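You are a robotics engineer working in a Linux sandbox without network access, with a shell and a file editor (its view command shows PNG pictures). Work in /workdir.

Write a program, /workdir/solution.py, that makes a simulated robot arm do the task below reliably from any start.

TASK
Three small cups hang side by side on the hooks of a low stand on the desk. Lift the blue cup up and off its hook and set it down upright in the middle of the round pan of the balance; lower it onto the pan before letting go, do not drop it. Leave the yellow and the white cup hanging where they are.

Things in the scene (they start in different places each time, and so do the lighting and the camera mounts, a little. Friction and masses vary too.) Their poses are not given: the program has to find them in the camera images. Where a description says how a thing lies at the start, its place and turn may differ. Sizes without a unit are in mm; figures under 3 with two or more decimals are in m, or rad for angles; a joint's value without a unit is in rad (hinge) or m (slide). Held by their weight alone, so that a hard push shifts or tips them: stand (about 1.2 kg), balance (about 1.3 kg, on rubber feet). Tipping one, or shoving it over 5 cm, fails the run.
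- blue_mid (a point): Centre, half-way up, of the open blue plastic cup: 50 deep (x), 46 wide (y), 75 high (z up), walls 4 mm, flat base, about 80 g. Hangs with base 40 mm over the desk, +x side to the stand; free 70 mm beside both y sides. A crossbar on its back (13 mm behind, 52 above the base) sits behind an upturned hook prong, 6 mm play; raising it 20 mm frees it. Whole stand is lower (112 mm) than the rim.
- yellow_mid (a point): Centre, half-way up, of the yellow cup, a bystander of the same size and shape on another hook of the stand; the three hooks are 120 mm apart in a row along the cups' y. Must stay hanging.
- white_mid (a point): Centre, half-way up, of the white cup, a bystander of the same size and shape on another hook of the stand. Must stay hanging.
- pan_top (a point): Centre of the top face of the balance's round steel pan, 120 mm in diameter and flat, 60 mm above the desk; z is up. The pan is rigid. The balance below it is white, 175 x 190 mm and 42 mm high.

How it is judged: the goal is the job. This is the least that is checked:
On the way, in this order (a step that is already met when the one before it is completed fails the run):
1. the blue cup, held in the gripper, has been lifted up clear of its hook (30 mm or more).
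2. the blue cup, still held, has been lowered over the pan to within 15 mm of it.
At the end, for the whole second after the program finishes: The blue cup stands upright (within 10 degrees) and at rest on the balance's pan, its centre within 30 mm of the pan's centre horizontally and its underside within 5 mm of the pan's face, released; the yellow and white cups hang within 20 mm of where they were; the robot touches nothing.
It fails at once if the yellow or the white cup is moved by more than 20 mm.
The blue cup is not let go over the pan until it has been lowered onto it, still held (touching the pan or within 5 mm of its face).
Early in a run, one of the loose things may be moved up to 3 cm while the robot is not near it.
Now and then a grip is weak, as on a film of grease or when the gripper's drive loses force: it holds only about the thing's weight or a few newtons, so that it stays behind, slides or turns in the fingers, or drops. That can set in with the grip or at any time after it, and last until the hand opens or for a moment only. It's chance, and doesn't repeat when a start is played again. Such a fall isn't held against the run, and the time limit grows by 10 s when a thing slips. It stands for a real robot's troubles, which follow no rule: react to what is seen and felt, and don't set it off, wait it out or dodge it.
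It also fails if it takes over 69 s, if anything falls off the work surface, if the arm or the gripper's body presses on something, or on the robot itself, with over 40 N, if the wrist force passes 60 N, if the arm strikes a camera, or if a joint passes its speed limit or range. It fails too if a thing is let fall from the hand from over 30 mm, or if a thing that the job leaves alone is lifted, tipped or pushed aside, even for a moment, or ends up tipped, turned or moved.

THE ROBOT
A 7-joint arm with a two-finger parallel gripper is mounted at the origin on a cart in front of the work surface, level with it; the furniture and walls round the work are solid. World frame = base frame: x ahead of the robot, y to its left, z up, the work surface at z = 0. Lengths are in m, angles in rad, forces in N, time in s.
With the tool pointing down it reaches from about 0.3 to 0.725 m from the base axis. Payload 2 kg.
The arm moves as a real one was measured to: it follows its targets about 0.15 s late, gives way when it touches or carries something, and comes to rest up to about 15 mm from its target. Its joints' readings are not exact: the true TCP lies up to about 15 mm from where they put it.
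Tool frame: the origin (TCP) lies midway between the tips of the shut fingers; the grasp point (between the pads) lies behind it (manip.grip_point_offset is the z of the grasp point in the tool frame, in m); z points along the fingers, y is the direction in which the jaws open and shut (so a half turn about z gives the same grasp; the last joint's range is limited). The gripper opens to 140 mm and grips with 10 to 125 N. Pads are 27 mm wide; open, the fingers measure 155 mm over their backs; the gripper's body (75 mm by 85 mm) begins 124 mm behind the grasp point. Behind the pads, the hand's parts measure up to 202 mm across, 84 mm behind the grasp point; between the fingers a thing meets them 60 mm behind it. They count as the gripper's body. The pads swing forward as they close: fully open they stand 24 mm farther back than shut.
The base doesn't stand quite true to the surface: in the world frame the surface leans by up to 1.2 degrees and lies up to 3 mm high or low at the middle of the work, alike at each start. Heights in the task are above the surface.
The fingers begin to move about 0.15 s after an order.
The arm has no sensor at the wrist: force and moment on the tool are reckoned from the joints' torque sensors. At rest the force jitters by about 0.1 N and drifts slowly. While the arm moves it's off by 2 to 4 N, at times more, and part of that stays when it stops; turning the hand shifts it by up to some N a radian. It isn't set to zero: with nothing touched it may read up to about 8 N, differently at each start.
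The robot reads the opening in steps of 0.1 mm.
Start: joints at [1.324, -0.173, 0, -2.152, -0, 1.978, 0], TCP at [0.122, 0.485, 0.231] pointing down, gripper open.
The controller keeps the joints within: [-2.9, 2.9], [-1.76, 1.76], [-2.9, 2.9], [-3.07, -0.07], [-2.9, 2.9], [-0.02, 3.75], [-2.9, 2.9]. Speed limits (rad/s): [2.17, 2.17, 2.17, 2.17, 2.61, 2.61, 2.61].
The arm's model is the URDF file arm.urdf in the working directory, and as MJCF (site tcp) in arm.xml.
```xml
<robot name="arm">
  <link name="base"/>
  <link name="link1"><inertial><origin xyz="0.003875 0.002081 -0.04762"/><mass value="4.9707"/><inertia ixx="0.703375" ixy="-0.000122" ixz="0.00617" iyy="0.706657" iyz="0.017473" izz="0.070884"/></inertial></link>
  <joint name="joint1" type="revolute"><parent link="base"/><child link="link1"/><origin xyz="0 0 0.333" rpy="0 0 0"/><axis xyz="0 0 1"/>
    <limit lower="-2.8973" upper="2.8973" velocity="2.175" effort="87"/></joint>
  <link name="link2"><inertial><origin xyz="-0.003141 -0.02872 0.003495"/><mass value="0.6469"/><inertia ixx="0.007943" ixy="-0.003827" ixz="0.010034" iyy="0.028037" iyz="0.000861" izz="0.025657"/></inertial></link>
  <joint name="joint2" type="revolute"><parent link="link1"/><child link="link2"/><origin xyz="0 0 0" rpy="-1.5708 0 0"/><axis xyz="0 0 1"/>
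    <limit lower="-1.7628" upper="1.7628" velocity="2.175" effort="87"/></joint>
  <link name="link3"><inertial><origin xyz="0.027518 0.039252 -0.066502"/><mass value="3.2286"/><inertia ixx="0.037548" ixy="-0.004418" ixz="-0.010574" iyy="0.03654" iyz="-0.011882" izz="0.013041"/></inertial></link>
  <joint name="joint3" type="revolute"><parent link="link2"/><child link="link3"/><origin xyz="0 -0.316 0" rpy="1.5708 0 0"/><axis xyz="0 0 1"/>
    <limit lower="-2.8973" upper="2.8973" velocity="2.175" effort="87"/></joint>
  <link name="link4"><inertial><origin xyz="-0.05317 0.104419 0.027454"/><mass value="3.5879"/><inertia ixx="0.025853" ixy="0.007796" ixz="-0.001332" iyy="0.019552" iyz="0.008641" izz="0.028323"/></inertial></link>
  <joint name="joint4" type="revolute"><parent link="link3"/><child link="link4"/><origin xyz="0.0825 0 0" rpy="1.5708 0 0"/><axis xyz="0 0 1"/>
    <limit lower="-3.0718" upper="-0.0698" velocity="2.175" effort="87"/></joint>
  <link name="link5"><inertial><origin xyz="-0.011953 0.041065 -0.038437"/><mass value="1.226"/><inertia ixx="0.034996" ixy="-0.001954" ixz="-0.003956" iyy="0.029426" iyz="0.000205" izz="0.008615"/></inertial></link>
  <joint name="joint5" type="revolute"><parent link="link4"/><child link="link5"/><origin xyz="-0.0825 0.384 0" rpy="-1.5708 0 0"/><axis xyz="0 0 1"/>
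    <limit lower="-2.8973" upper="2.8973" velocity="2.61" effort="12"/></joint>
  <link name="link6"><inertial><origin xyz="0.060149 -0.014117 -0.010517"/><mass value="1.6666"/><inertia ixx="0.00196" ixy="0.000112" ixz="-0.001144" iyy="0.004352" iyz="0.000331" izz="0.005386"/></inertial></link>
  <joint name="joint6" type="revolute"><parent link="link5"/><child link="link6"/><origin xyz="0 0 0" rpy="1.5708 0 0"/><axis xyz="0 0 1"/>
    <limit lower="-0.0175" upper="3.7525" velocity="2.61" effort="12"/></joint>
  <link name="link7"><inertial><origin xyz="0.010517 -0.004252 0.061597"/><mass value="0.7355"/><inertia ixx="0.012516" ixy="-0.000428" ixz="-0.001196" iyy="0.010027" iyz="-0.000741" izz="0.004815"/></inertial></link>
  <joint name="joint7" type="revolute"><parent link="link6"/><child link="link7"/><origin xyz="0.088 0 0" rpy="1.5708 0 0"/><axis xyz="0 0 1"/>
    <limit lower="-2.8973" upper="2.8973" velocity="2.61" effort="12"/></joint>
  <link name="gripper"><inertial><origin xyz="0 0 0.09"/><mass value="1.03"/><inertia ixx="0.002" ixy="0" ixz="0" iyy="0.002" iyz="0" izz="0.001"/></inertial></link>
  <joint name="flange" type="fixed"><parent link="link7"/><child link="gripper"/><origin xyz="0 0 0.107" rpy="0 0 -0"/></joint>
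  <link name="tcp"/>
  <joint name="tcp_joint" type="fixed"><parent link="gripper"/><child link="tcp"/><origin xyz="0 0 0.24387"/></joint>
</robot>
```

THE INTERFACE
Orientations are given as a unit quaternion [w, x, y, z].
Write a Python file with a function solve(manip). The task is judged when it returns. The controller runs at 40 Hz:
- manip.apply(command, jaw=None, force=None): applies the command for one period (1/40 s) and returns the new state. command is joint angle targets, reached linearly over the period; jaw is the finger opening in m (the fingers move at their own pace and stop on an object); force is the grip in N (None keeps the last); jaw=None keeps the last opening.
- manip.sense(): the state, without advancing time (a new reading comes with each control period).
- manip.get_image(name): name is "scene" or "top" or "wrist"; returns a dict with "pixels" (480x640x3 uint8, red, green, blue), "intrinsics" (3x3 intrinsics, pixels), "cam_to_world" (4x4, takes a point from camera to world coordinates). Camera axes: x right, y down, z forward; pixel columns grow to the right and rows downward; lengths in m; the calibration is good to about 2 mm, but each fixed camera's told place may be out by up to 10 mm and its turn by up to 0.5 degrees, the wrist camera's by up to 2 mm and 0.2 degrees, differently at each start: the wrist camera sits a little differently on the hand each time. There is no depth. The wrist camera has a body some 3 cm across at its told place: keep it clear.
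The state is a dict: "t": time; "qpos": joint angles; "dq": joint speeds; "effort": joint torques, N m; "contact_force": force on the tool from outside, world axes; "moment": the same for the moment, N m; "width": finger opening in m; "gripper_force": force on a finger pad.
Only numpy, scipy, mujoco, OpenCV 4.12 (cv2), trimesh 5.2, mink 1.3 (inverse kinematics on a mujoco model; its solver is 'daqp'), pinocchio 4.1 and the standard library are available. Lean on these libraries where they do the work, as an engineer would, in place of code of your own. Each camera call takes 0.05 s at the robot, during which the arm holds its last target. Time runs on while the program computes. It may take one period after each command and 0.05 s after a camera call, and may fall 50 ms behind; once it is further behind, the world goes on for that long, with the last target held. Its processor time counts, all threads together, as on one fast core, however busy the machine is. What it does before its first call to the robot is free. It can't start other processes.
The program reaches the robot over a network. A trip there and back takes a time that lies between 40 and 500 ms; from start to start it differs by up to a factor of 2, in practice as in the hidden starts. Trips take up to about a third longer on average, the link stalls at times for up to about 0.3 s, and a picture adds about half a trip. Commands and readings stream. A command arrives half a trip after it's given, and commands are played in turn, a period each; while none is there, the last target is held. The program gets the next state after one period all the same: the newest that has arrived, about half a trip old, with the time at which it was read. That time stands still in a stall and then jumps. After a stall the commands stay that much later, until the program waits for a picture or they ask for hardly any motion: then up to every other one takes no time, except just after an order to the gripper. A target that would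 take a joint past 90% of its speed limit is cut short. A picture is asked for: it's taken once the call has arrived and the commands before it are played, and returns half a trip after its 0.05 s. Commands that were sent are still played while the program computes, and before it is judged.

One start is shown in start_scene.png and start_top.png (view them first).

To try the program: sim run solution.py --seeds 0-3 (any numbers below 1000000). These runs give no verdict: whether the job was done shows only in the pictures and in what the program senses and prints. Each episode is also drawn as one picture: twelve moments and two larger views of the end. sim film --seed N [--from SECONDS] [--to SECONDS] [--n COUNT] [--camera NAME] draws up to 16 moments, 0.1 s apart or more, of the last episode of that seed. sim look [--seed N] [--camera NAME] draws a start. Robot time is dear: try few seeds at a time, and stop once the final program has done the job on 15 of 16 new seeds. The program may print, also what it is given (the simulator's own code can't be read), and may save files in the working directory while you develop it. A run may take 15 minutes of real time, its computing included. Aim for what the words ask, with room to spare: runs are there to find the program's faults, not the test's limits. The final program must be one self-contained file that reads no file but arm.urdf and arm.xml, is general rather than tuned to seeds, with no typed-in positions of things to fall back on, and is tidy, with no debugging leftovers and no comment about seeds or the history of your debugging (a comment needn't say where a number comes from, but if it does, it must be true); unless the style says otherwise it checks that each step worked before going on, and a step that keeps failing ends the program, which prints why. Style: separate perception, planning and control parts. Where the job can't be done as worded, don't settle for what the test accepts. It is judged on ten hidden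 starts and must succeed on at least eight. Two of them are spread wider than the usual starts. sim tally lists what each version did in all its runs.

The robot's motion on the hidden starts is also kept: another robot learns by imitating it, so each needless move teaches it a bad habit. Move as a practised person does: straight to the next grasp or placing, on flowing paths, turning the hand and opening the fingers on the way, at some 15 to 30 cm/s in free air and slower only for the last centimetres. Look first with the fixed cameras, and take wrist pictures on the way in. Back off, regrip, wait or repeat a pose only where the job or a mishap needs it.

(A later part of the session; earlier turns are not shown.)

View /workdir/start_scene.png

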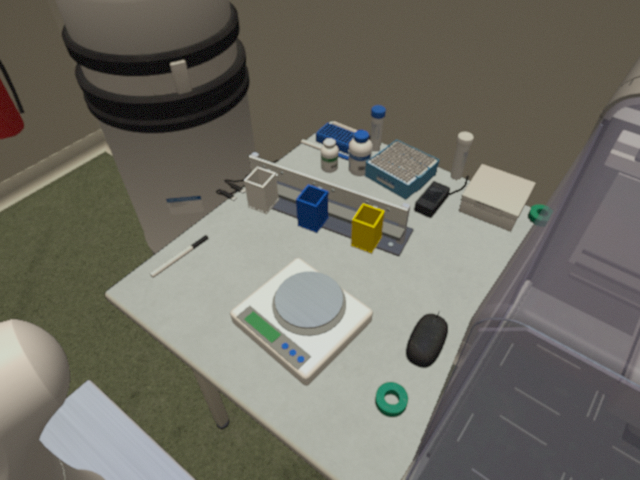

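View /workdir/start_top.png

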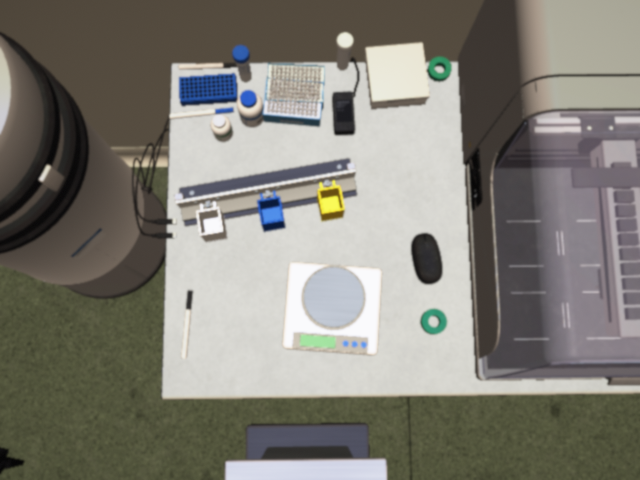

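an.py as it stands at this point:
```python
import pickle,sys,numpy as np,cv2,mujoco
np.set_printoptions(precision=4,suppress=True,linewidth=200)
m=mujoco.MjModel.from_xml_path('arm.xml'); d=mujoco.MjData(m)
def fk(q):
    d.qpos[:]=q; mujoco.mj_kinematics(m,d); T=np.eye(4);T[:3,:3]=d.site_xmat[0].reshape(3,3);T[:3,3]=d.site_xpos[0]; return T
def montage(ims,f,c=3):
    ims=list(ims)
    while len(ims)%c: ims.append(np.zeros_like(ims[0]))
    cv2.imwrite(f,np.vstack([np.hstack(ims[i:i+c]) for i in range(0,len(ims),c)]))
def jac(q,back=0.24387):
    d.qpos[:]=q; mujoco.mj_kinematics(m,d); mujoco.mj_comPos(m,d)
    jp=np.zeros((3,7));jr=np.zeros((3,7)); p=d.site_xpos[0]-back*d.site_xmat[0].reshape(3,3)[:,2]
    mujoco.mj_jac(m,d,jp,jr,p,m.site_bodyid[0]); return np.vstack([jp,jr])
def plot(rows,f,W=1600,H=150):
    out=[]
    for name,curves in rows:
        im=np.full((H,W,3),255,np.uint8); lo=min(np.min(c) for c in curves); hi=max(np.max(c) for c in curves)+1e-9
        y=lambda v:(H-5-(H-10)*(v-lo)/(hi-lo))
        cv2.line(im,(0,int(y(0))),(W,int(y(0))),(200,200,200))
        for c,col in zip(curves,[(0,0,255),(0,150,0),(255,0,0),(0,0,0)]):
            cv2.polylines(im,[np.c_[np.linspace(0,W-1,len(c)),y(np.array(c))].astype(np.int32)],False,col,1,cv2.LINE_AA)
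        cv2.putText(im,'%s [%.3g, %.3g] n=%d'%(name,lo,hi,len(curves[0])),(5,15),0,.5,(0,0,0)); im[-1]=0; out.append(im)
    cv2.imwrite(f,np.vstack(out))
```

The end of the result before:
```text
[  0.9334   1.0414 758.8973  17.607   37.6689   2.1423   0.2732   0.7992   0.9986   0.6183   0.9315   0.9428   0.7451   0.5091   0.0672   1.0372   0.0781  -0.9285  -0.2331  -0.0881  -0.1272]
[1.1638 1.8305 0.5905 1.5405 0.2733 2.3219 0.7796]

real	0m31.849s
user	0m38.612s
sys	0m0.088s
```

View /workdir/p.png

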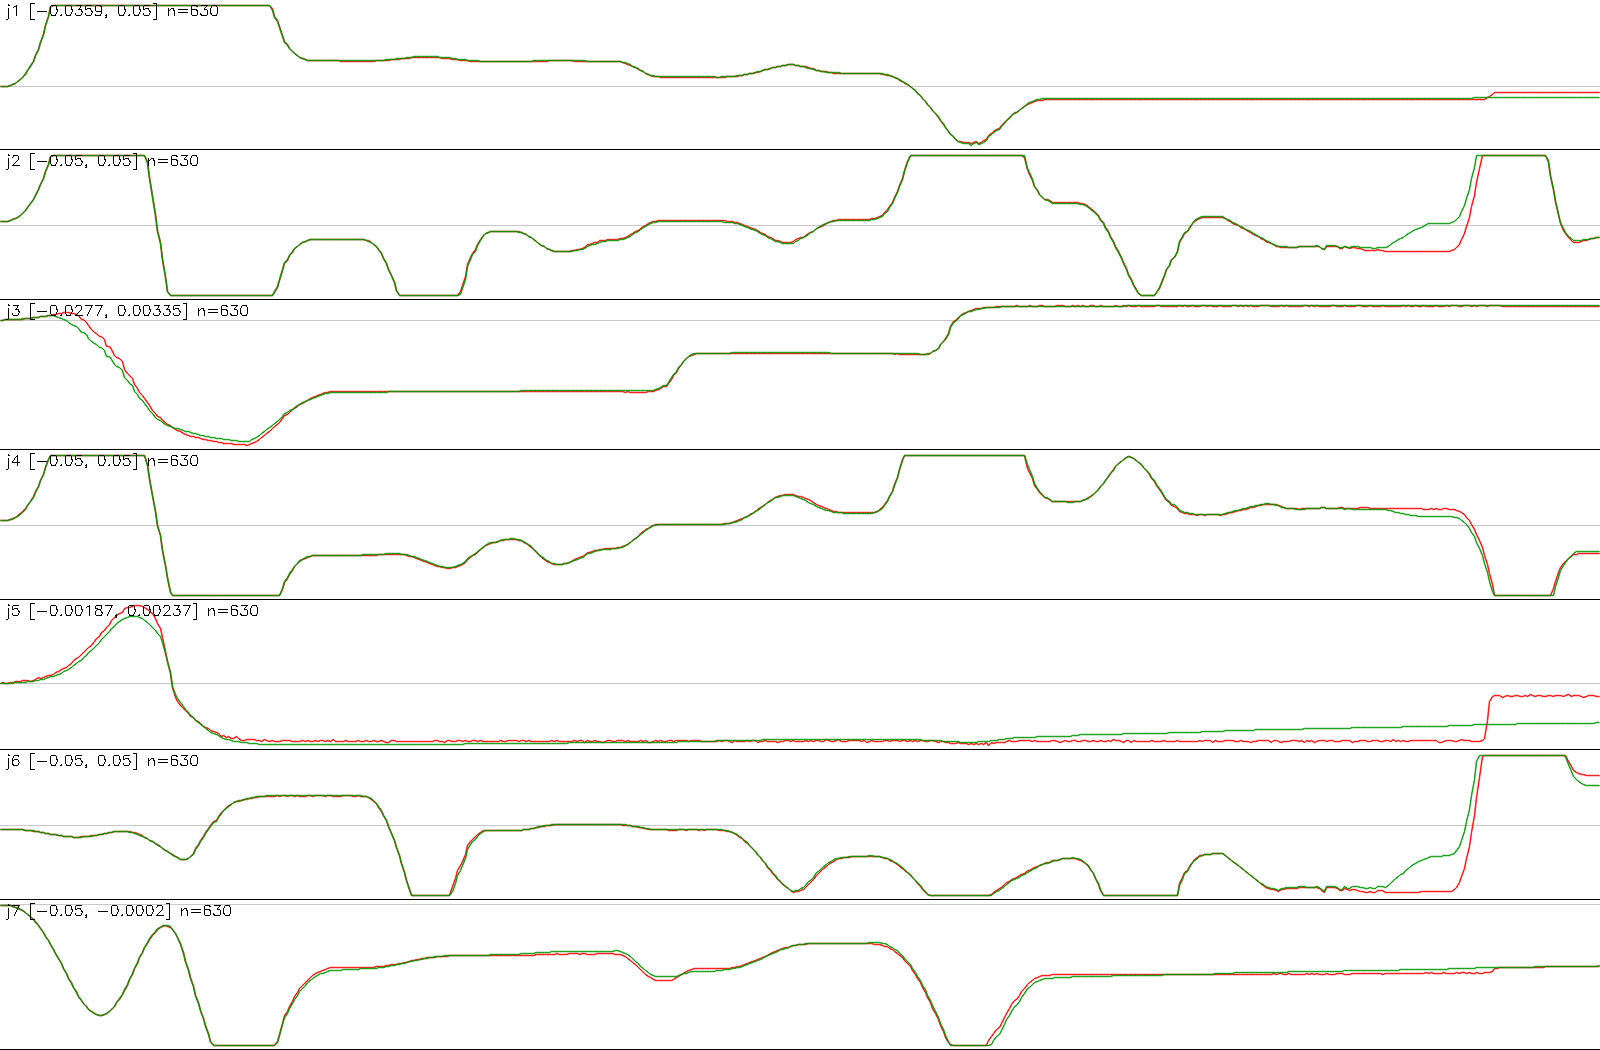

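```bash
cd /workdir; python - <<'E'
from an import *
import glob
log,imgs=pickle.load(open(glob.glob('data/probe_*')[0],'rb'))
out=[]
for i in (2,3,6,9,10,12):
    im=imgs[i][1]; T=im['cam_to_world']; K=im['intrinsics']; P=K@np.linalg.inv(T)[:3]
    A=np.array([[.00025,0,.36],[0,-.00025,.135],[0,0,.0667],[0,0,1]]); A=np.array([[0,.00025,.345],[.00025,0,-.015],[0,0,.0667],[0,0,1]])
    w=cv2.warpPerspective(im['pixels'],P@A,(640,640),flags=cv2.WARP_INVERSE_MAP|cv2.INTER_CUBIC)
    print(T[:3,3]); out.append(cv2.convertScaleAbs(w[...,::-1],alpha=1.4))
montage(out,'m.png')
E
```

View /workdir/m.png

```text
[0.4489 0.0512 0.4388]
[0.4787 0.0516 0.3808]
[0.4817 0.0527 0.3635]
[0.3635 0.0728 0.3623]
[0.361  0.0724 0.3128]
[0.3598 0.0744 0.418 ]
```

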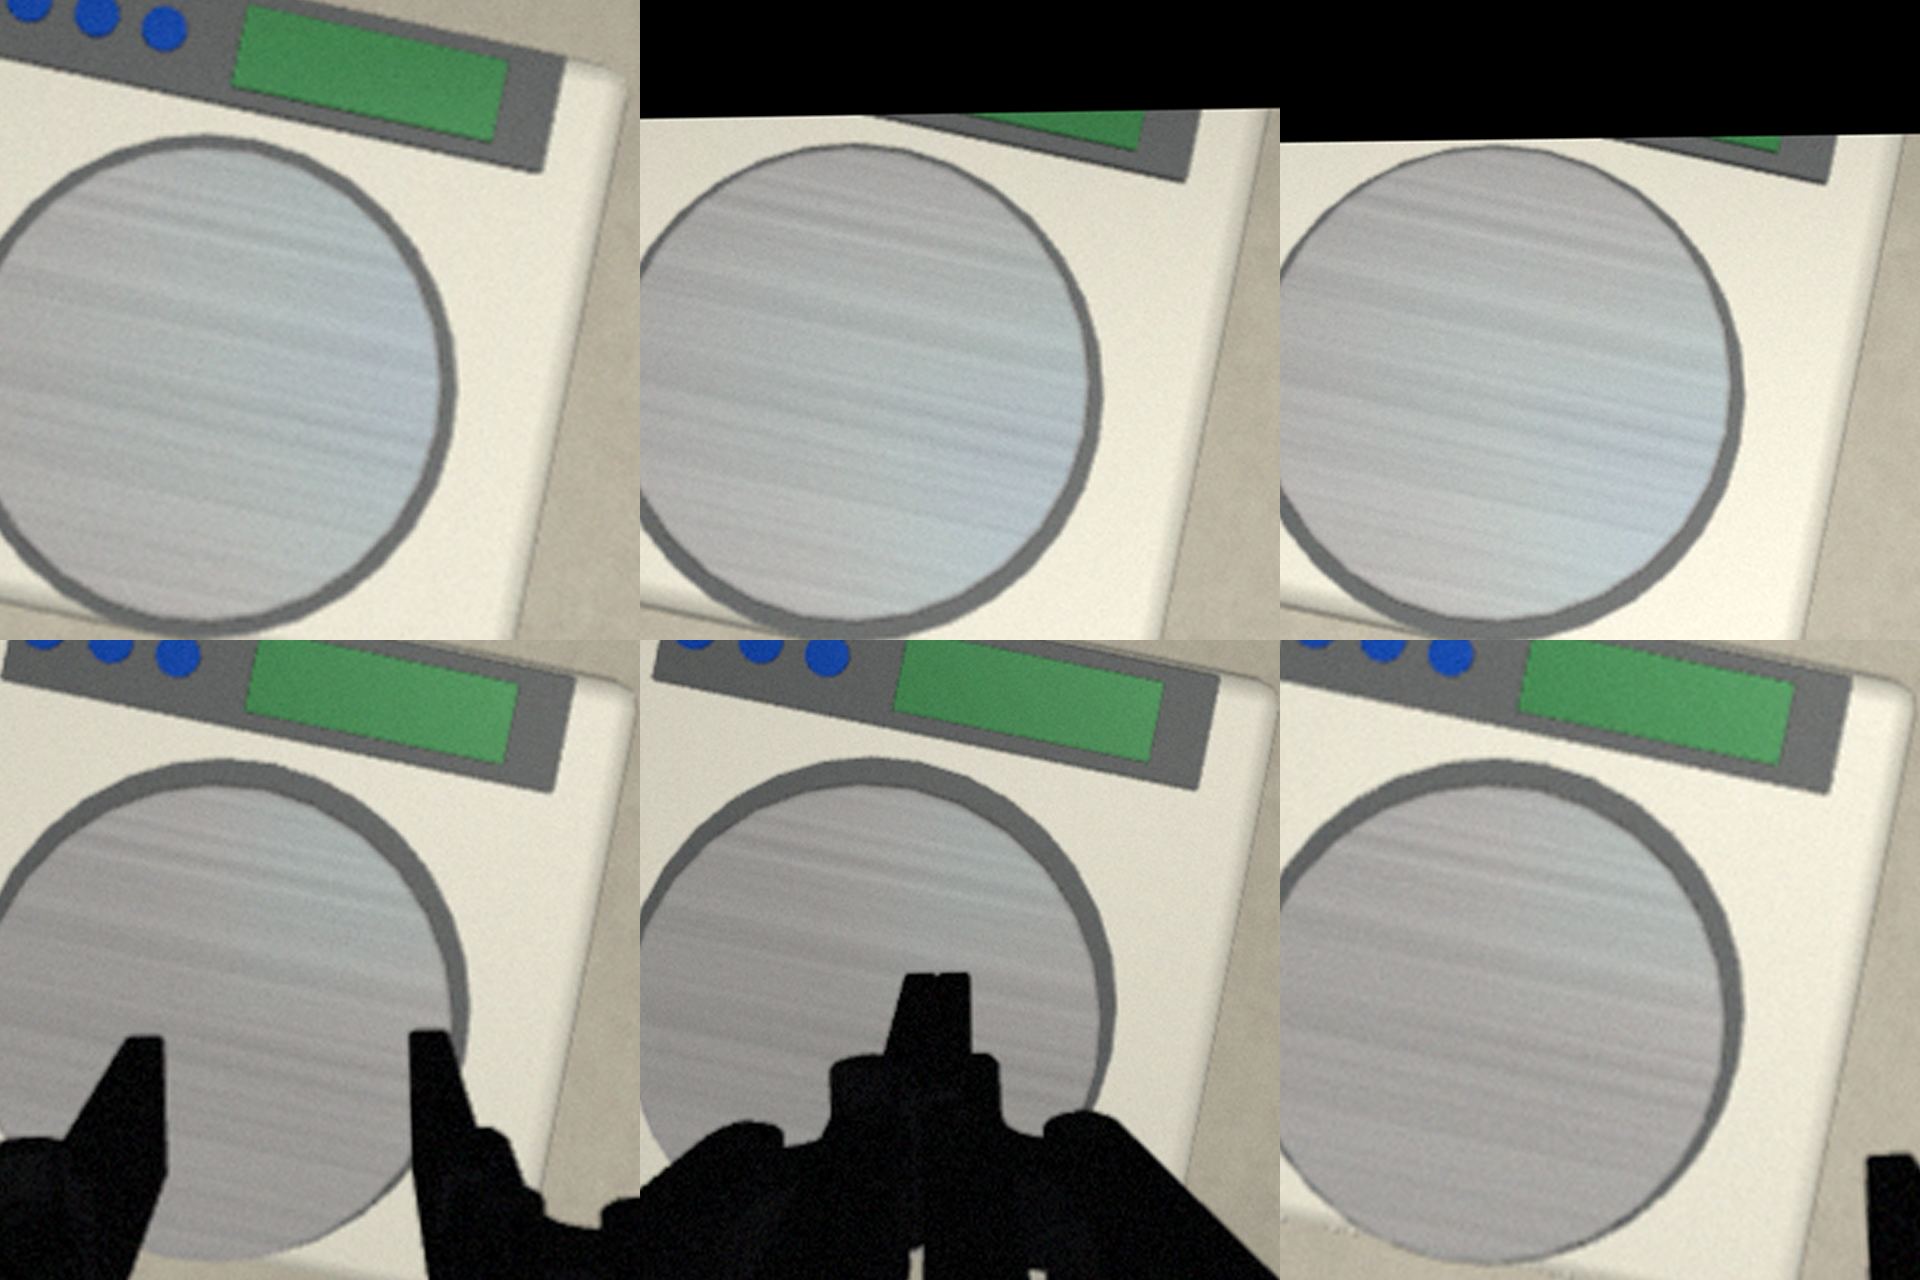

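```bash
cd /workdir; mkdir -p parts; cat > parts/0_head.py <<'E'
"""Lift the blue cup off its hook and stand it in the middle of the balance's pan.

Parts: perception (edge fits of the known shapes), planning (hand poses and timed
paths), control (streaming those paths to the compliant arm) and the task itself.
Poses are 4x4 matrices in the world frame. A cup's frame lies at its centre.
"""
from collections import deque
from dataclasses import dataclass
from functools import cached_property
from itertools import combinations, product

import cv2
import mink
import mujoco
import numpy as np
from scipy.interpolate import BSpline
from scipy.spatial.transform import Rotation

cv2.setNumThreads(1)

DT = 1 / 40
UP = np.array([0.0, 0.0, 1.0])

CUP_HALF = np.array([0.025, 0.023, 0.0375])
CUP_WALL = 0.004
HANG_HEIGHT = 0.040 + CUP_HALF[2]
HOOK_PITCH = 0.120
PAN_RADIUS, PAN_HEIGHT = 0.060, 0.060
COLLAR_RADIUS, COLLAR_DROP = 0.068, 0.017    # dark ring on the balance, under the pan


class Failure(Exception):
    """The job cannot go on; the message says why."""


def pose(position, rotation=np.eye(3)):
    result = np.eye(4)
    result[:3, :3], result[:3, 3] = rotation, position
    return result


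def shifted(frame, offset):
    return pose(frame[:3, 3] + offset, frame[:3, :3])


def transform(frame, points):
    return points @ frame[:3, :3].T + frame[:3, 3]


def turn(vector):
    return Rotation.from_rotvec(vector).as_matrix()


def turn_between(start, end):
    return Rotation.from_matrix(end[:3, :3] @ start[:3, :3].T).as_rotvec()


def unit(vector):
    return vector / np.linalg.norm(vector)


def level(vector):
    return vector * [1, 1, 0]


def tilt(frame):
    return np.arccos(np.clip(frame[2, 2], -1, 1))


E
cat > parts/1_perc.py <<'E'
# ---------------------------------------------------------------- perception

class View:
    """One picture with its camera, and the image channels the fits work on."""

    def __init__(self, image):
        self.rgb = cv2.GaussianBlur(image["pixels"].astype(np.float32), (3, 3), 0.7)
        self.camera = np.asarray(image["cam_to_world"])
        self.eye = self.camera[:3, 3]
        self.matrix = np.asarray(image["intrinsics"]) @ np.linalg.inv(self.camera)[:3]
        self.red, self.green, self.blue = cv2.split(self.rgb)
        self.white = float(np.percentile(self.green[::8, ::8], 90))

    @cached_property
    def grey(self):
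        return cv2.cvtColor(self.rgb, cv2.COLOR_RGB2GRAY)

    @cached_property
    def blueness(self):
        return self.blue - self.red

    @cached_property
    def blue_mask(self):
        return ((self.blueness > 0.42 * self.blue) & (self.green < 0.78 * self.blue)
                & (self.blueness > 0.08 * self.white)).astype(np.uint8)

    @cached_property
    def yellow_mask(self):
        return ((self.blue < 0.45 * self.green) & (self.red > self.green)
                & (self.green > 0.6 * self.red) & (self.red > 0.3 * self.white)).astype(np.uint8)

    @cached_property
    def hidden(self):
        """1 on and beside the black fingers."""
        dark = (np.maximum(self.blue, self.green) < 0.15 * self.white).astype(np.uint8)
        return cv2.dilate(dark, np.ones((7, 7), np.uint8))

    def project(self, points):
        image = points @ self.matrix[:, :3].T + self.matrix[:, 3]
        return image[..., :2] / image[..., 2:]

    def pixel_gradient(self, points, directions):
        """How far each point's image moves along its image direction, per metre."""
        depth = points @ self.matrix[2, :3] + self.matrix[2, 3]
        along = np.sum(self.project(points) * directions, axis=1)
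        return (directions @ self.matrix[:2, :3] - along[:, None] * self.matrix[2, :3]) / depth[:, None]

    def on_plane(self, pixel, height):
        ray = np.linalg.solve(self.matrix[:, :3], [*pixel, 1.0])
        return self.eye + ray * (height - self.eye[2]) / ray[2]

    def shows(self, points):
        u, v = self.project(points).round().astype(int).T
        rows, columns = self.grey.shape
        inside = (u > 3) & (u < columns - 4) & (v > 3) & (v < rows - 4)
        return inside & (self.hidden[v.clip(0, rows - 1), u.clip(0, columns - 1)] == 0)

    def blobs(self, mask, min_area=150):
        """(centroid, mask) of each sizeable patch."""
        count, labels, stats, centroids = cv2.connectedComponentsWithStats(mask)
        return [(centroids[i], labels == i) for i in range(1, count)
                if stats[i, cv2.CC_STAT_AREA] >= min_area]

    def match_edges(self, channel, points, tangents, brighter, reach):
        """Search across each model edge for the step down from its brighter side.

        Returns the image normals, the pixel offsets of the steps along them, and
        whether a clear step was there.
        """
        pixels = self.project(points)
        along = self.project(points + 1e-3 * tangents) - pixels
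        normals = along[:, ::-1] * [1, -1] / (np.linalg.norm(along, axis=1)[:, None] + 1e-9)
        side = np.sum((self.project(points + 1e-3 * brighter) - pixels) * normals, axis=1)
        normals[side > 0] *= -1
        steps = np.arange(-reach - 2, reach + 3)
        grid = (pixels[:, None] + steps[:, None] * normals[:, None]).astype(np.float32)
        profile = cv2.remap(channel, grid, None, cv2.INTER_LINEAR, borderMode=cv2.BORDER_REPLICATE)
        fall = profile[:, :-2] - profile[:, 2:]
        before, here, after = fall[:, :-2], fall[:, 1:-1], fall[:, 2:]
        peaks = here * (here >= before) * (here >= after) * np.exp(-(steps[2:-2] / reach) ** 2)
        best = np.arange(len(points)), peaks.argmax(axis=1)
        bend = np.minimum(before[best] - 2 * here[best] + after[best], -1e-6)
        offsets = steps[2:-2][best[1]] + np.clip(0.5 * (before[best] - after[best]) / bend, -1, 1)
        return normals, offsets, (peaks[best] > 0) & (here[best] > 0.05 * self.white)


@dataclass
class Fit:
    pose: np.ndarray
    quality: float    # share of the model's visible edge points that lie on an image edge
    seen: float       # share of its edge points that are in view


def fit_edges(view, edges, start, slack, reaches=(10, 6, 4, 3, 3)):
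    """Refine a pose until the model's edges lie on the picture's.

    edges(view, pose) lists (channel, points, tangents, brighter side) in the world;
    slack is the expected error of the start along and about the world's axes.
    """
    frame = start
    for reach in reaches:
        rows, offsets, found, total = [], [], [], 0
        for channel, points, tangents, brighter in edges(view, frame):
            total += len(points)
            keep = view.shows(points)
            if not keep.any():
                continue
            points = points[keep]
            normals, offset, ok = view.match_edges(channel, points, tangents[keep], brighter[keep], reach)
            gradient = view.pixel_gradient(points, normals)
            rows.append(np.hstack([gradient, np.cross(points - frame[:3, 3], gradient)]))
            offsets.append(offset)
            found.append(ok)
        if not rows:
            return Fit(start, 0.0, 0.0)
        rows, offsets, found = np.vstack(rows), np.concatenate(offsets), np.concatenate(found)
        drift = np.r_[frame[:3, 3] - start[:3, 3], turn_between(start, frame)]
        prior = 4 / np.square(slack)
        step = np.zeros(6)
        for scale in (reach, reach / 2.5, reach / 5):
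            weighted = rows.T * found / (1 + ((offsets - rows @ step) / scale) ** 2)
            step = np.linalg.solve(weighted @ rows + np.diag(prior), weighted @ offsets - prior * drift)
        frame = pose(frame[:3, 3] + step[:3], turn(step[3:]) @ frame[:3, :3])
    on_edge = found & (np.abs(offsets - rows @ step) < 1.3)
    return Fit(frame, on_edge.mean(), len(found) / total)


def box_edges(half, centre_z=0.0):
    """Points on a box's edges, their tangents and the two face normals that meet there."""
    axes, samples = np.eye(3), []
    for (i, j), a, b in product(combinations(range(3), 2), (1, -1), (1, -1)):
        tangent = axes[3 - i - j]
        for share in np.linspace(-0.85, 0.85, 14):
            point = (a * axes[i] + b * axes[j] + share * tangent) * half + centre_z * UP
            samples.append((point, tangent, a * axes[i], b * axes[j]))
    return np.array(samples).transpose(1, 0, 2)


CAVITY_HALF = CUP_HALF - [CUP_WALL, CUP_WALL, CUP_WALL / 2]
CUP_OUTSIDE = box_edges(CUP_HALF)
CUP_INSIDE = box_edges(CAVITY_HALF, CUP_WALL / 2)
CUP_CORNERS = np.array(list(product((1, -1), repeat=3))) * CUP_HALF


def cup_edges(view, cup):
    """The cup's outline, and its creases where a face lit from above meets a shaded one."""
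    eye, up = transform(np.linalg.inv(cup), view.eye), cup[2, :3]

    def facing(points, normals):
        return np.sum((eye - points) * normals, axis=1) > 0

    points, tangents, first, second = CUP_OUTSIDE
    sees_first, sees_second = facing(points, first), facing(points, second)
    outline = sees_first != sees_second
    groups = [(view.blueness, points[outline], tangents[outline], -(first + second)[outline])]

    def add_creases(points, tangents, visible, first, second, into_first, into_second):
        contrast = (first - second) @ up
        keep = visible & (np.abs(contrast) > 0.5)
        brighter = np.where(contrast[:, None] > 0, into_first, into_second)
        groups.append((view.blue, points[keep], tangents[keep], brighter[keep]))

    add_creases(points, tangents, sees_first & sees_second, first, second, -second, -first)
    if eye[2] > CUP_HALF[2]:
        points, tangents, first, second = CUP_INSIDE
        at_rim = second[:, 2] > 0
        add_creases(points, tangents, at_rim, -first, second, -first, first)
        exits = points + (eye - points) * ((CUP_HALF[2] - points[:, 2]) / (eye[2] - points[:, 2]))[:, None]
        in_opening = np.all(np.abs(exits[:, :2]) < CAVITY_HALF[:2] - 0.002, axis=1)
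        add_creases(points, tangents, ~at_rim & in_opening, -first, -second, -second, -first)
    rotation = cup[:3, :3]
    return [(channel, transform(cup, points), tangents @ rotation.T, brighter @ rotation.T)
            for channel, points, tangents, brighter in groups]


def cup_outline(view, cup):
    return cv2.convexHull(view.project(transform(cup, CUP_CORNERS)).astype(np.float32))


def overlap(view, cup, patch):
    """Intersection over union of the cup's silhouette and a patch, the fingers left out."""
    drawn = cv2.fillConvexPoly(np.zeros(patch.shape, np.uint8), cup_outline(view, cup).round().astype(np.int32), 1)
    drawn, patch = (drawn > view.hidden), (patch > view.hidden)
    return np.count_nonzero(drawn & patch) / max(np.count_nonzero(drawn | patch), 1)


def cup_at_patch(view, centroid, rotation, height):
    """The cup of that turn and centre height whose silhouette is centred on a pixel."""
    cup = pose(view.on_plane(centroid, height), rotation)
    moments = cv2.moments(cup_outline(view, cup))
    centre = np.array([moments["m10"], moments["m01"]]) / moments["m00"]
    return pose(view.on_plane(2 * centroid - centre, height), rotation)


def find_hanging_cup(view):
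    """The blue patch that is cup-shaped and one or two hooks away from the yellow cup."""
    best_score, best = 0.5, None
    for (yellow, _), (blue, patch) in product(view.blobs(view.yellow_mask), view.blobs(view.blue_mask)):
        row = view.on_plane(yellow, HANG_HEIGHT) - view.on_plane(blue, HANG_HEIGHT)
        misfit = np.abs(np.linalg.norm(row) - HOOK_PITCH * np.array([1, 2])).min()
        if misfit > 0.03:
            continue
        back = np.cross(unit(row), UP)
        back *= np.sign(back[0])
        cup = cup_at_patch(view, blue, np.column_stack([back, np.cross(UP, back), UP]), HANG_HEIGHT)
        score = overlap(view, cup, patch) - 5 * misfit
        if score > best_score:
            best_score, best = score, cup
    return best


def refine_cup(view, expected):
    """Fit the cup that is within a few centimetres of the expected pose."""
    fits = []
    for centroid, patch in view.blobs(view.blue_mask, 800):
        start = cup_at_patch(view, centroid, expected[:3, :3], expected[2, 3])
        if np.linalg.norm(start[:3, 3] - expected[:3, 3]) < 0.08 and overlap(view, start, patch) > 0.4:
            fits.append(fit_edges(view, cup_edges, start, np.array([0.02, 0.02, 0.02, 0.08, 0.08, 0.15])))
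    return max(fits, key=lambda fit: fit.quality, default=Fit(expected, 0.0, 0.0))


def pan_edges(view, pan):
    """The rim of the pan against its dark collar, and the collar against the white body."""
    angles = np.linspace(0, 2 * np.pi, 72, endpoint=False)
    outward = np.column_stack([np.cos(angles), np.sin(angles), 0 * angles])
    tangents, centre = np.cross(UP, outward), pan[:3, 3]
    rim = centre + PAN_RADIUS * outward
    collar = centre - COLLAR_DROP * UP + COLLAR_RADIUS * outward
    behind_rim = rim + (rim - view.eye) * COLLAR_DROP / (view.eye[2] - centre[2])
    keep = np.linalg.norm(level(behind_rim - centre), axis=1) < COLLAR_RADIUS - 0.002
    return [(view.grey, rim[keep], tangents[keep], -outward[keep]),
            (view.grey, collar[keep], tangents[keep], outward[keep])]


def find_pan(view, around, span, height_slack):
    """Centre of the pan's face, within span of a point at about its height, or None."""
    cell = 0.002
    ring = round(COLLAR_RADIUS / cell) + 3
    half = round(span / cell) + ring
    plane = np.array([[cell, 0, around[0] - half * cell], [0, cell, around[1] - half * cell],
                      [0, 0, around[2] - COLLAR_DROP], [0, 0, 1]])
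    flat = cv2.warpPerspective(view.grey, view.matrix @ plane, (2 * half + 1,) * 2,
                               flags=cv2.INTER_LINEAR | cv2.WARP_INVERSE_MAP)
    slopes = [cv2.Sobel(flat, cv2.CV_32F, *order) for order in ((1, 0), (0, 1))]
    strength = cv2.magnitude(*slopes) + 0.15 * view.white
    x, y = np.meshgrid(*[np.arange(-ring, ring + 1, dtype=np.float32)] * 2)
    band = np.exp(-(np.hypot(x, y) - COLLAR_RADIUS / cell) ** 2 / 2)
    votes = sum(cv2.matchTemplate(slope / strength, band * axis, cv2.TM_CCORR)
                for slope, axis in zip(slopes, (x, y)))
    column, row = cv2.minMaxLoc(votes)[3]
    start = pose((plane @ [column + ring, row + ring, 1])[:3] + COLLAR_DROP * UP)
    fit = fit_edges(view, pan_edges, start, np.array([0.01, 0.01, height_slack, 1e-3, 1e-3, 1e-3]), (5, 3, 3))
    return fit if fit.quality > 0.45 and fit.seen > 0.45 else None


E
cat >> an.py <<'E'
def draw(S,v,edges,T,im=None):
    if im is None: im=np.ascontiguousarray(cv2.resize(np.clip(v.rgb[...,::-1]*200/v.white,0,255).astype(np.uint8),None,fx=2,fy=2,interpolation=cv2.INTER_CUBIC))
    for (ch,p,t,b),c in zip(edges(v,T),[(0,0,255),(0,255,0),(0,255,255),(255,0,255)]):
        if len(p):
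            for u in v.project(p[v.shows(p)]): cv2.circle(im,tuple(((u+.25)*2).round().astype(int).tolist()),1,c,-1)
    return im
def crop(im,v,p,r=160):
    return cv2.getRectSubPix(im,(2*r,2*r),tuple((v.project(p)*2).round().clip(0,[1279,959]).tolist()))
E
cat parts/*.py > solution.py; cat > t1.py <<'E'
from an import *
import solution as S, glob, time
log,imgs=pickle.load(open(glob.glob('data/probe_*')[0],'rb'))
t=time.time(); v=S.View(imgs[0][1]); cup=S.find_hanging_cup(v); pan=S.find_pan(v,np.array([.5,0,.06]),.35,1e-3); print(time.time()-t,cup,pan)
out=[crop(draw(S,v,S.pan_edges,pan.pose,draw(S,v,S.cup_edges,cup)),v,cup[:3,3],240)]
for n,im,s,k in imgs:
    if n!='wrist': continue
    t=time.time(); v=S.View(im); f=S.refine_cup(v,cup); p=S.find_pan(v,pan.pose[:3,3],.06,.02)
    print(round(time.time()-t,3),f.pose[:3,3],np.degrees(S.turn_between(np.eye(4),f.pose)).round(1),round(f.quality,2),round(f.seen,2),p and (p.pose[:3,3],p.quality,p.seen))
    out.append(crop(draw(S,v,S.cup_edges,f.pose),v,f.pose[:3,3],240))
    if p and len(out)<4: out.append(crop(draw(S,v,S.pan_edges,p.pose),v,p.pose[:3,3],240))
montage(out,'m.png',4)
# pictures without calibration of their own
for f in ['pics/look_%d.png'%i for i in range(4,10)]+['start_top.png']:
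    v=S.View(dict(imgs[0][1],pixels=cv2.imread(f)[...,::-1].copy())); c=S.find_hanging_cup(v); p=S.find_pan(v,np.array([.5,0,.06]),.35,1e-3)
    print(v.project(c[:3,3]),np.degrees(np.arctan2(c[1,0],c[0,0])),p and (v.project(p.pose[:3,3]),p.quality,p.seen))
E
python t1.py
```

View /workdir/m.png

```text
0.026186227798461914 [[ 0.9985  0.0541  0.      0.5684]
 [-0.0541  0.9985  0.      0.0424]
 [-0.     -0.      1.      0.0775]
 [ 0.      0.      0.      1.    ]] Fit(pose=array([[ 1.    , -0.    ,  0.    ,  0.439 ],
       [-0.    ,  1.    ,  0.    ,  0.0652],
       [-0.    , -0.    ,  1.    ,  0.0598],
       [ 0.    ,  0.    ,  0.    ,  1.    ]]), quality=np.float64(0.8680555555555556), seen=1.0)
0.018 [0.5642 0.0289 0.0833] [-1.3 -1.4 -3.6] 0.93 1.0 (array([0.4408, 0.0352, 0.0563]), np.float64(1.0), 1.0)
0.014 [0.5641 0.0312 0.0835] [-1.3 -1.4 -3.3] 0.92 1.0 (array([0.44  , 0.0372, 0.0575]), np.float64(0.9861111111111112), 1.0)
0.016 [0.564  0.0313 0.0835] [-1.3 -1.3 -3.2] 0.92 1.0 (array([0.4399, 0.0372, 0.0575]), np.float64(0.9858156028368794), 0.9791666666666666)
0.013 [0.564  0.0312 0.0836] [-1.4 -1.4 -3.4] 0.92 1.0 (array([0.44  , 0.0371, 0.0577]), np.float64(0.9858156028368794), 0.9791666666666666)
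0.012 [0.5642 0.0319 0.0832] [-1.4 -1.3 -3.2] 0.91 0.86 (array([0.44  , 0.0377, 0.0579]), np.float64(0.9856115107913669), 0.9652777777777778)
0.013 [0.5654 0.0318 0.083 ] [-1.3 -1.4 -3.7] 1.0 0.51 (array([0.4429, 0.0372, 0.0586]), np.float64(0.9285714285714286), 0.8571428571428571)
0.01 [0.5327 0.0513 0.0775] [ 0.   0.  -3.1] 0.0 0.03 (array([0.4427, 0.0395, 0.0595]), np.float64(0.8375), 0.9302325581395349)
0.007 [0.5684 0.0424 0.0775] [ 0.   0.  -3.1] 0.0 0.0 (array([0.4425, 0.0403, 0.0589]), np.float64(0.7066666666666667), 0.9146341463414634)
0.012 [0.565  0.0295 0.0836] [-1.1 -1.1 -3.8] 0.99 1.0 (array([0.443 , 0.0354, 0.0577]), np.float64(1.0), 1.0)
[283.9027 194.1571] 8.800698463211289 None
[367.3166 241.1593] -15.02095681571549 None
[286.6085 253.2764] -4.56754532708939 None
[322.4502 210.4833] 14.01497592092178 None
[225.5445 191.1611] -29.381366618231045 None
[291.3887 251.7685] 2.2824788500523696 None
[270.9509 212.4752] 10.61757385185932 None
```

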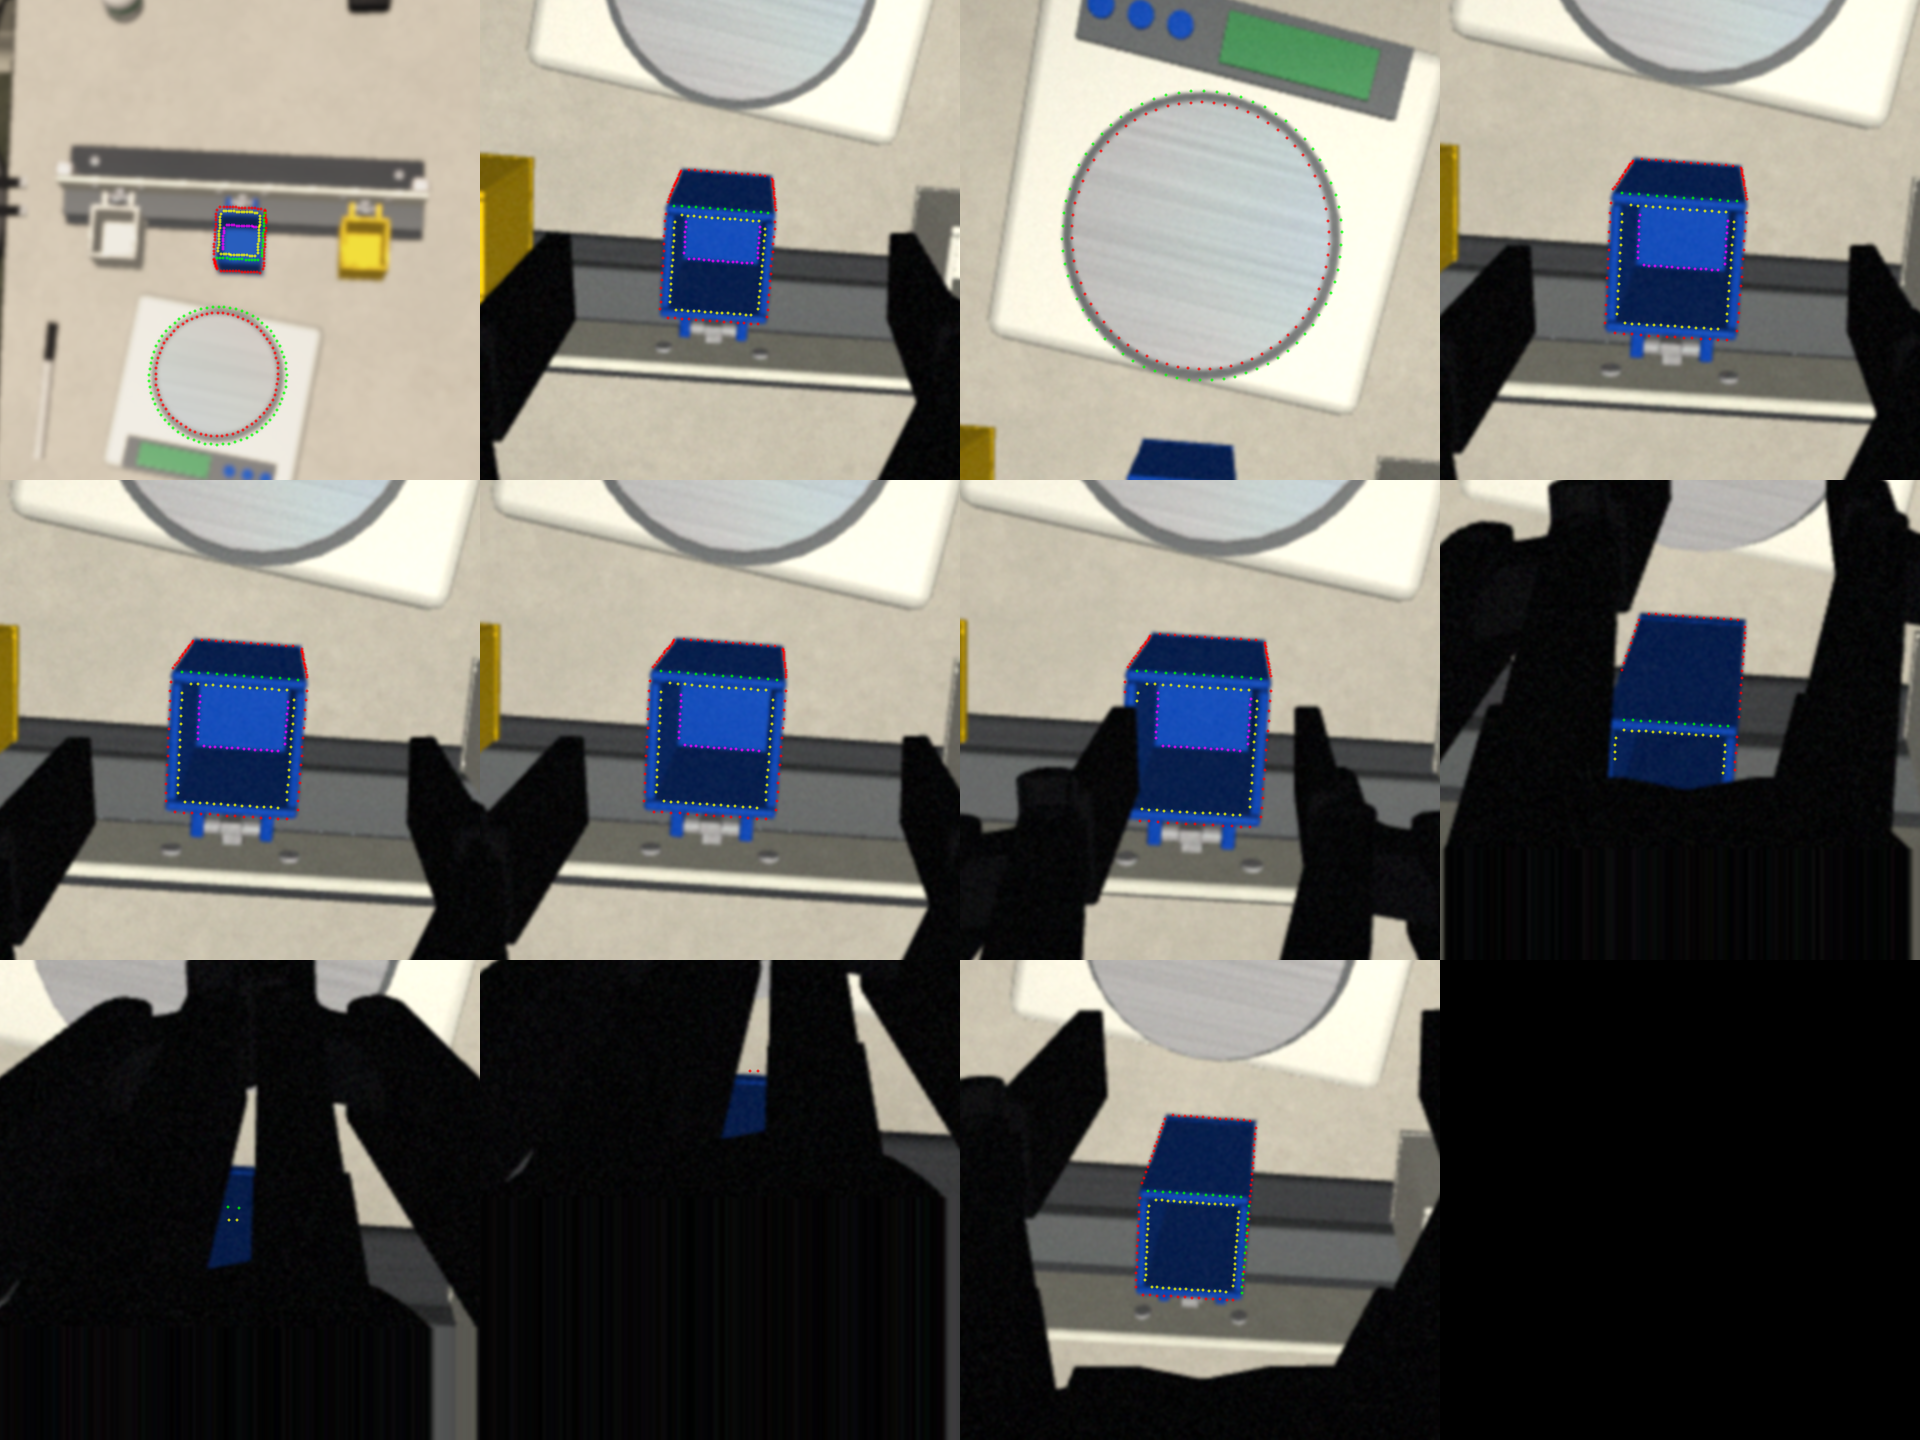

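```bash
cd /workdir; cat > t2.py <<'E'
from an import *
import solution as S, glob, time
from scipy.optimize import least_squares
log,imgs=pickle.load(open(glob.glob('data/probe_*')[0],'rb'))
obs=[]
for n,im,s,k in imgs:
    if n!='wrist': continue
    v=S.View(im); p=S.find_pan(v,np.array([.44,.04,.06]),.06,.02)
    f=S.fit_edges(v,lambda v,T:S.pan_edges(v,T)[:1],p.pose,np.array([.01,.01,.05,1e-3,1e-3,1e-3]),(4,3,3)); print(f.pose[:3,3],f.quality)
    ch,pts,t,b=S.pan_edges(v,f.pose)[1]; keep=v.shows(pts); n_,o,ok=v.match_edges(ch,pts[keep],t[keep],b[keep],7)
    obs.append((v,f.pose[:3,3],(v.project(pts[keep])+n_*o[:,None])[ok]))
def res(p): return np.concatenate([[np.linalg.norm((v.on_plane(u,c[2]-p[1])-c)[:2])-p[0] for u in px] for v,c,px in obs])*1000
r=least_squares(res,[.066,.017],loss='cauchy',f_scale=.3); print(r.x,np.median(abs(r.fun)))
print(fk(imgs[11][2]['qpos']))
E
python t2.py
```

```text
[0.4407 0.0355 0.0589] 1.0
[0.4402 0.0375 0.0594] 1.0
[0.4401 0.0376 0.0592] 1.0
[0.4402 0.0375 0.0594] 1.0
[0.4402 0.038  0.0595] 1.0
[0.442  0.0379 0.0608] 1.0
[0.4419 0.0402 0.062 ] 1.0
[0.4417 0.0411 0.0622] 1.0
[0.4421 0.036  0.0599] 1.0
[0.0666 0.014 ] 0.2404361610405109
[[ 0.9996  0.0206 -0.0172  0.4338]
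 [ 0.0205 -0.9998 -0.004   0.0605]
 [-0.0173  0.0036 -0.9998  0.0667]
 [ 0.      0.      0.      1.    ]]
```

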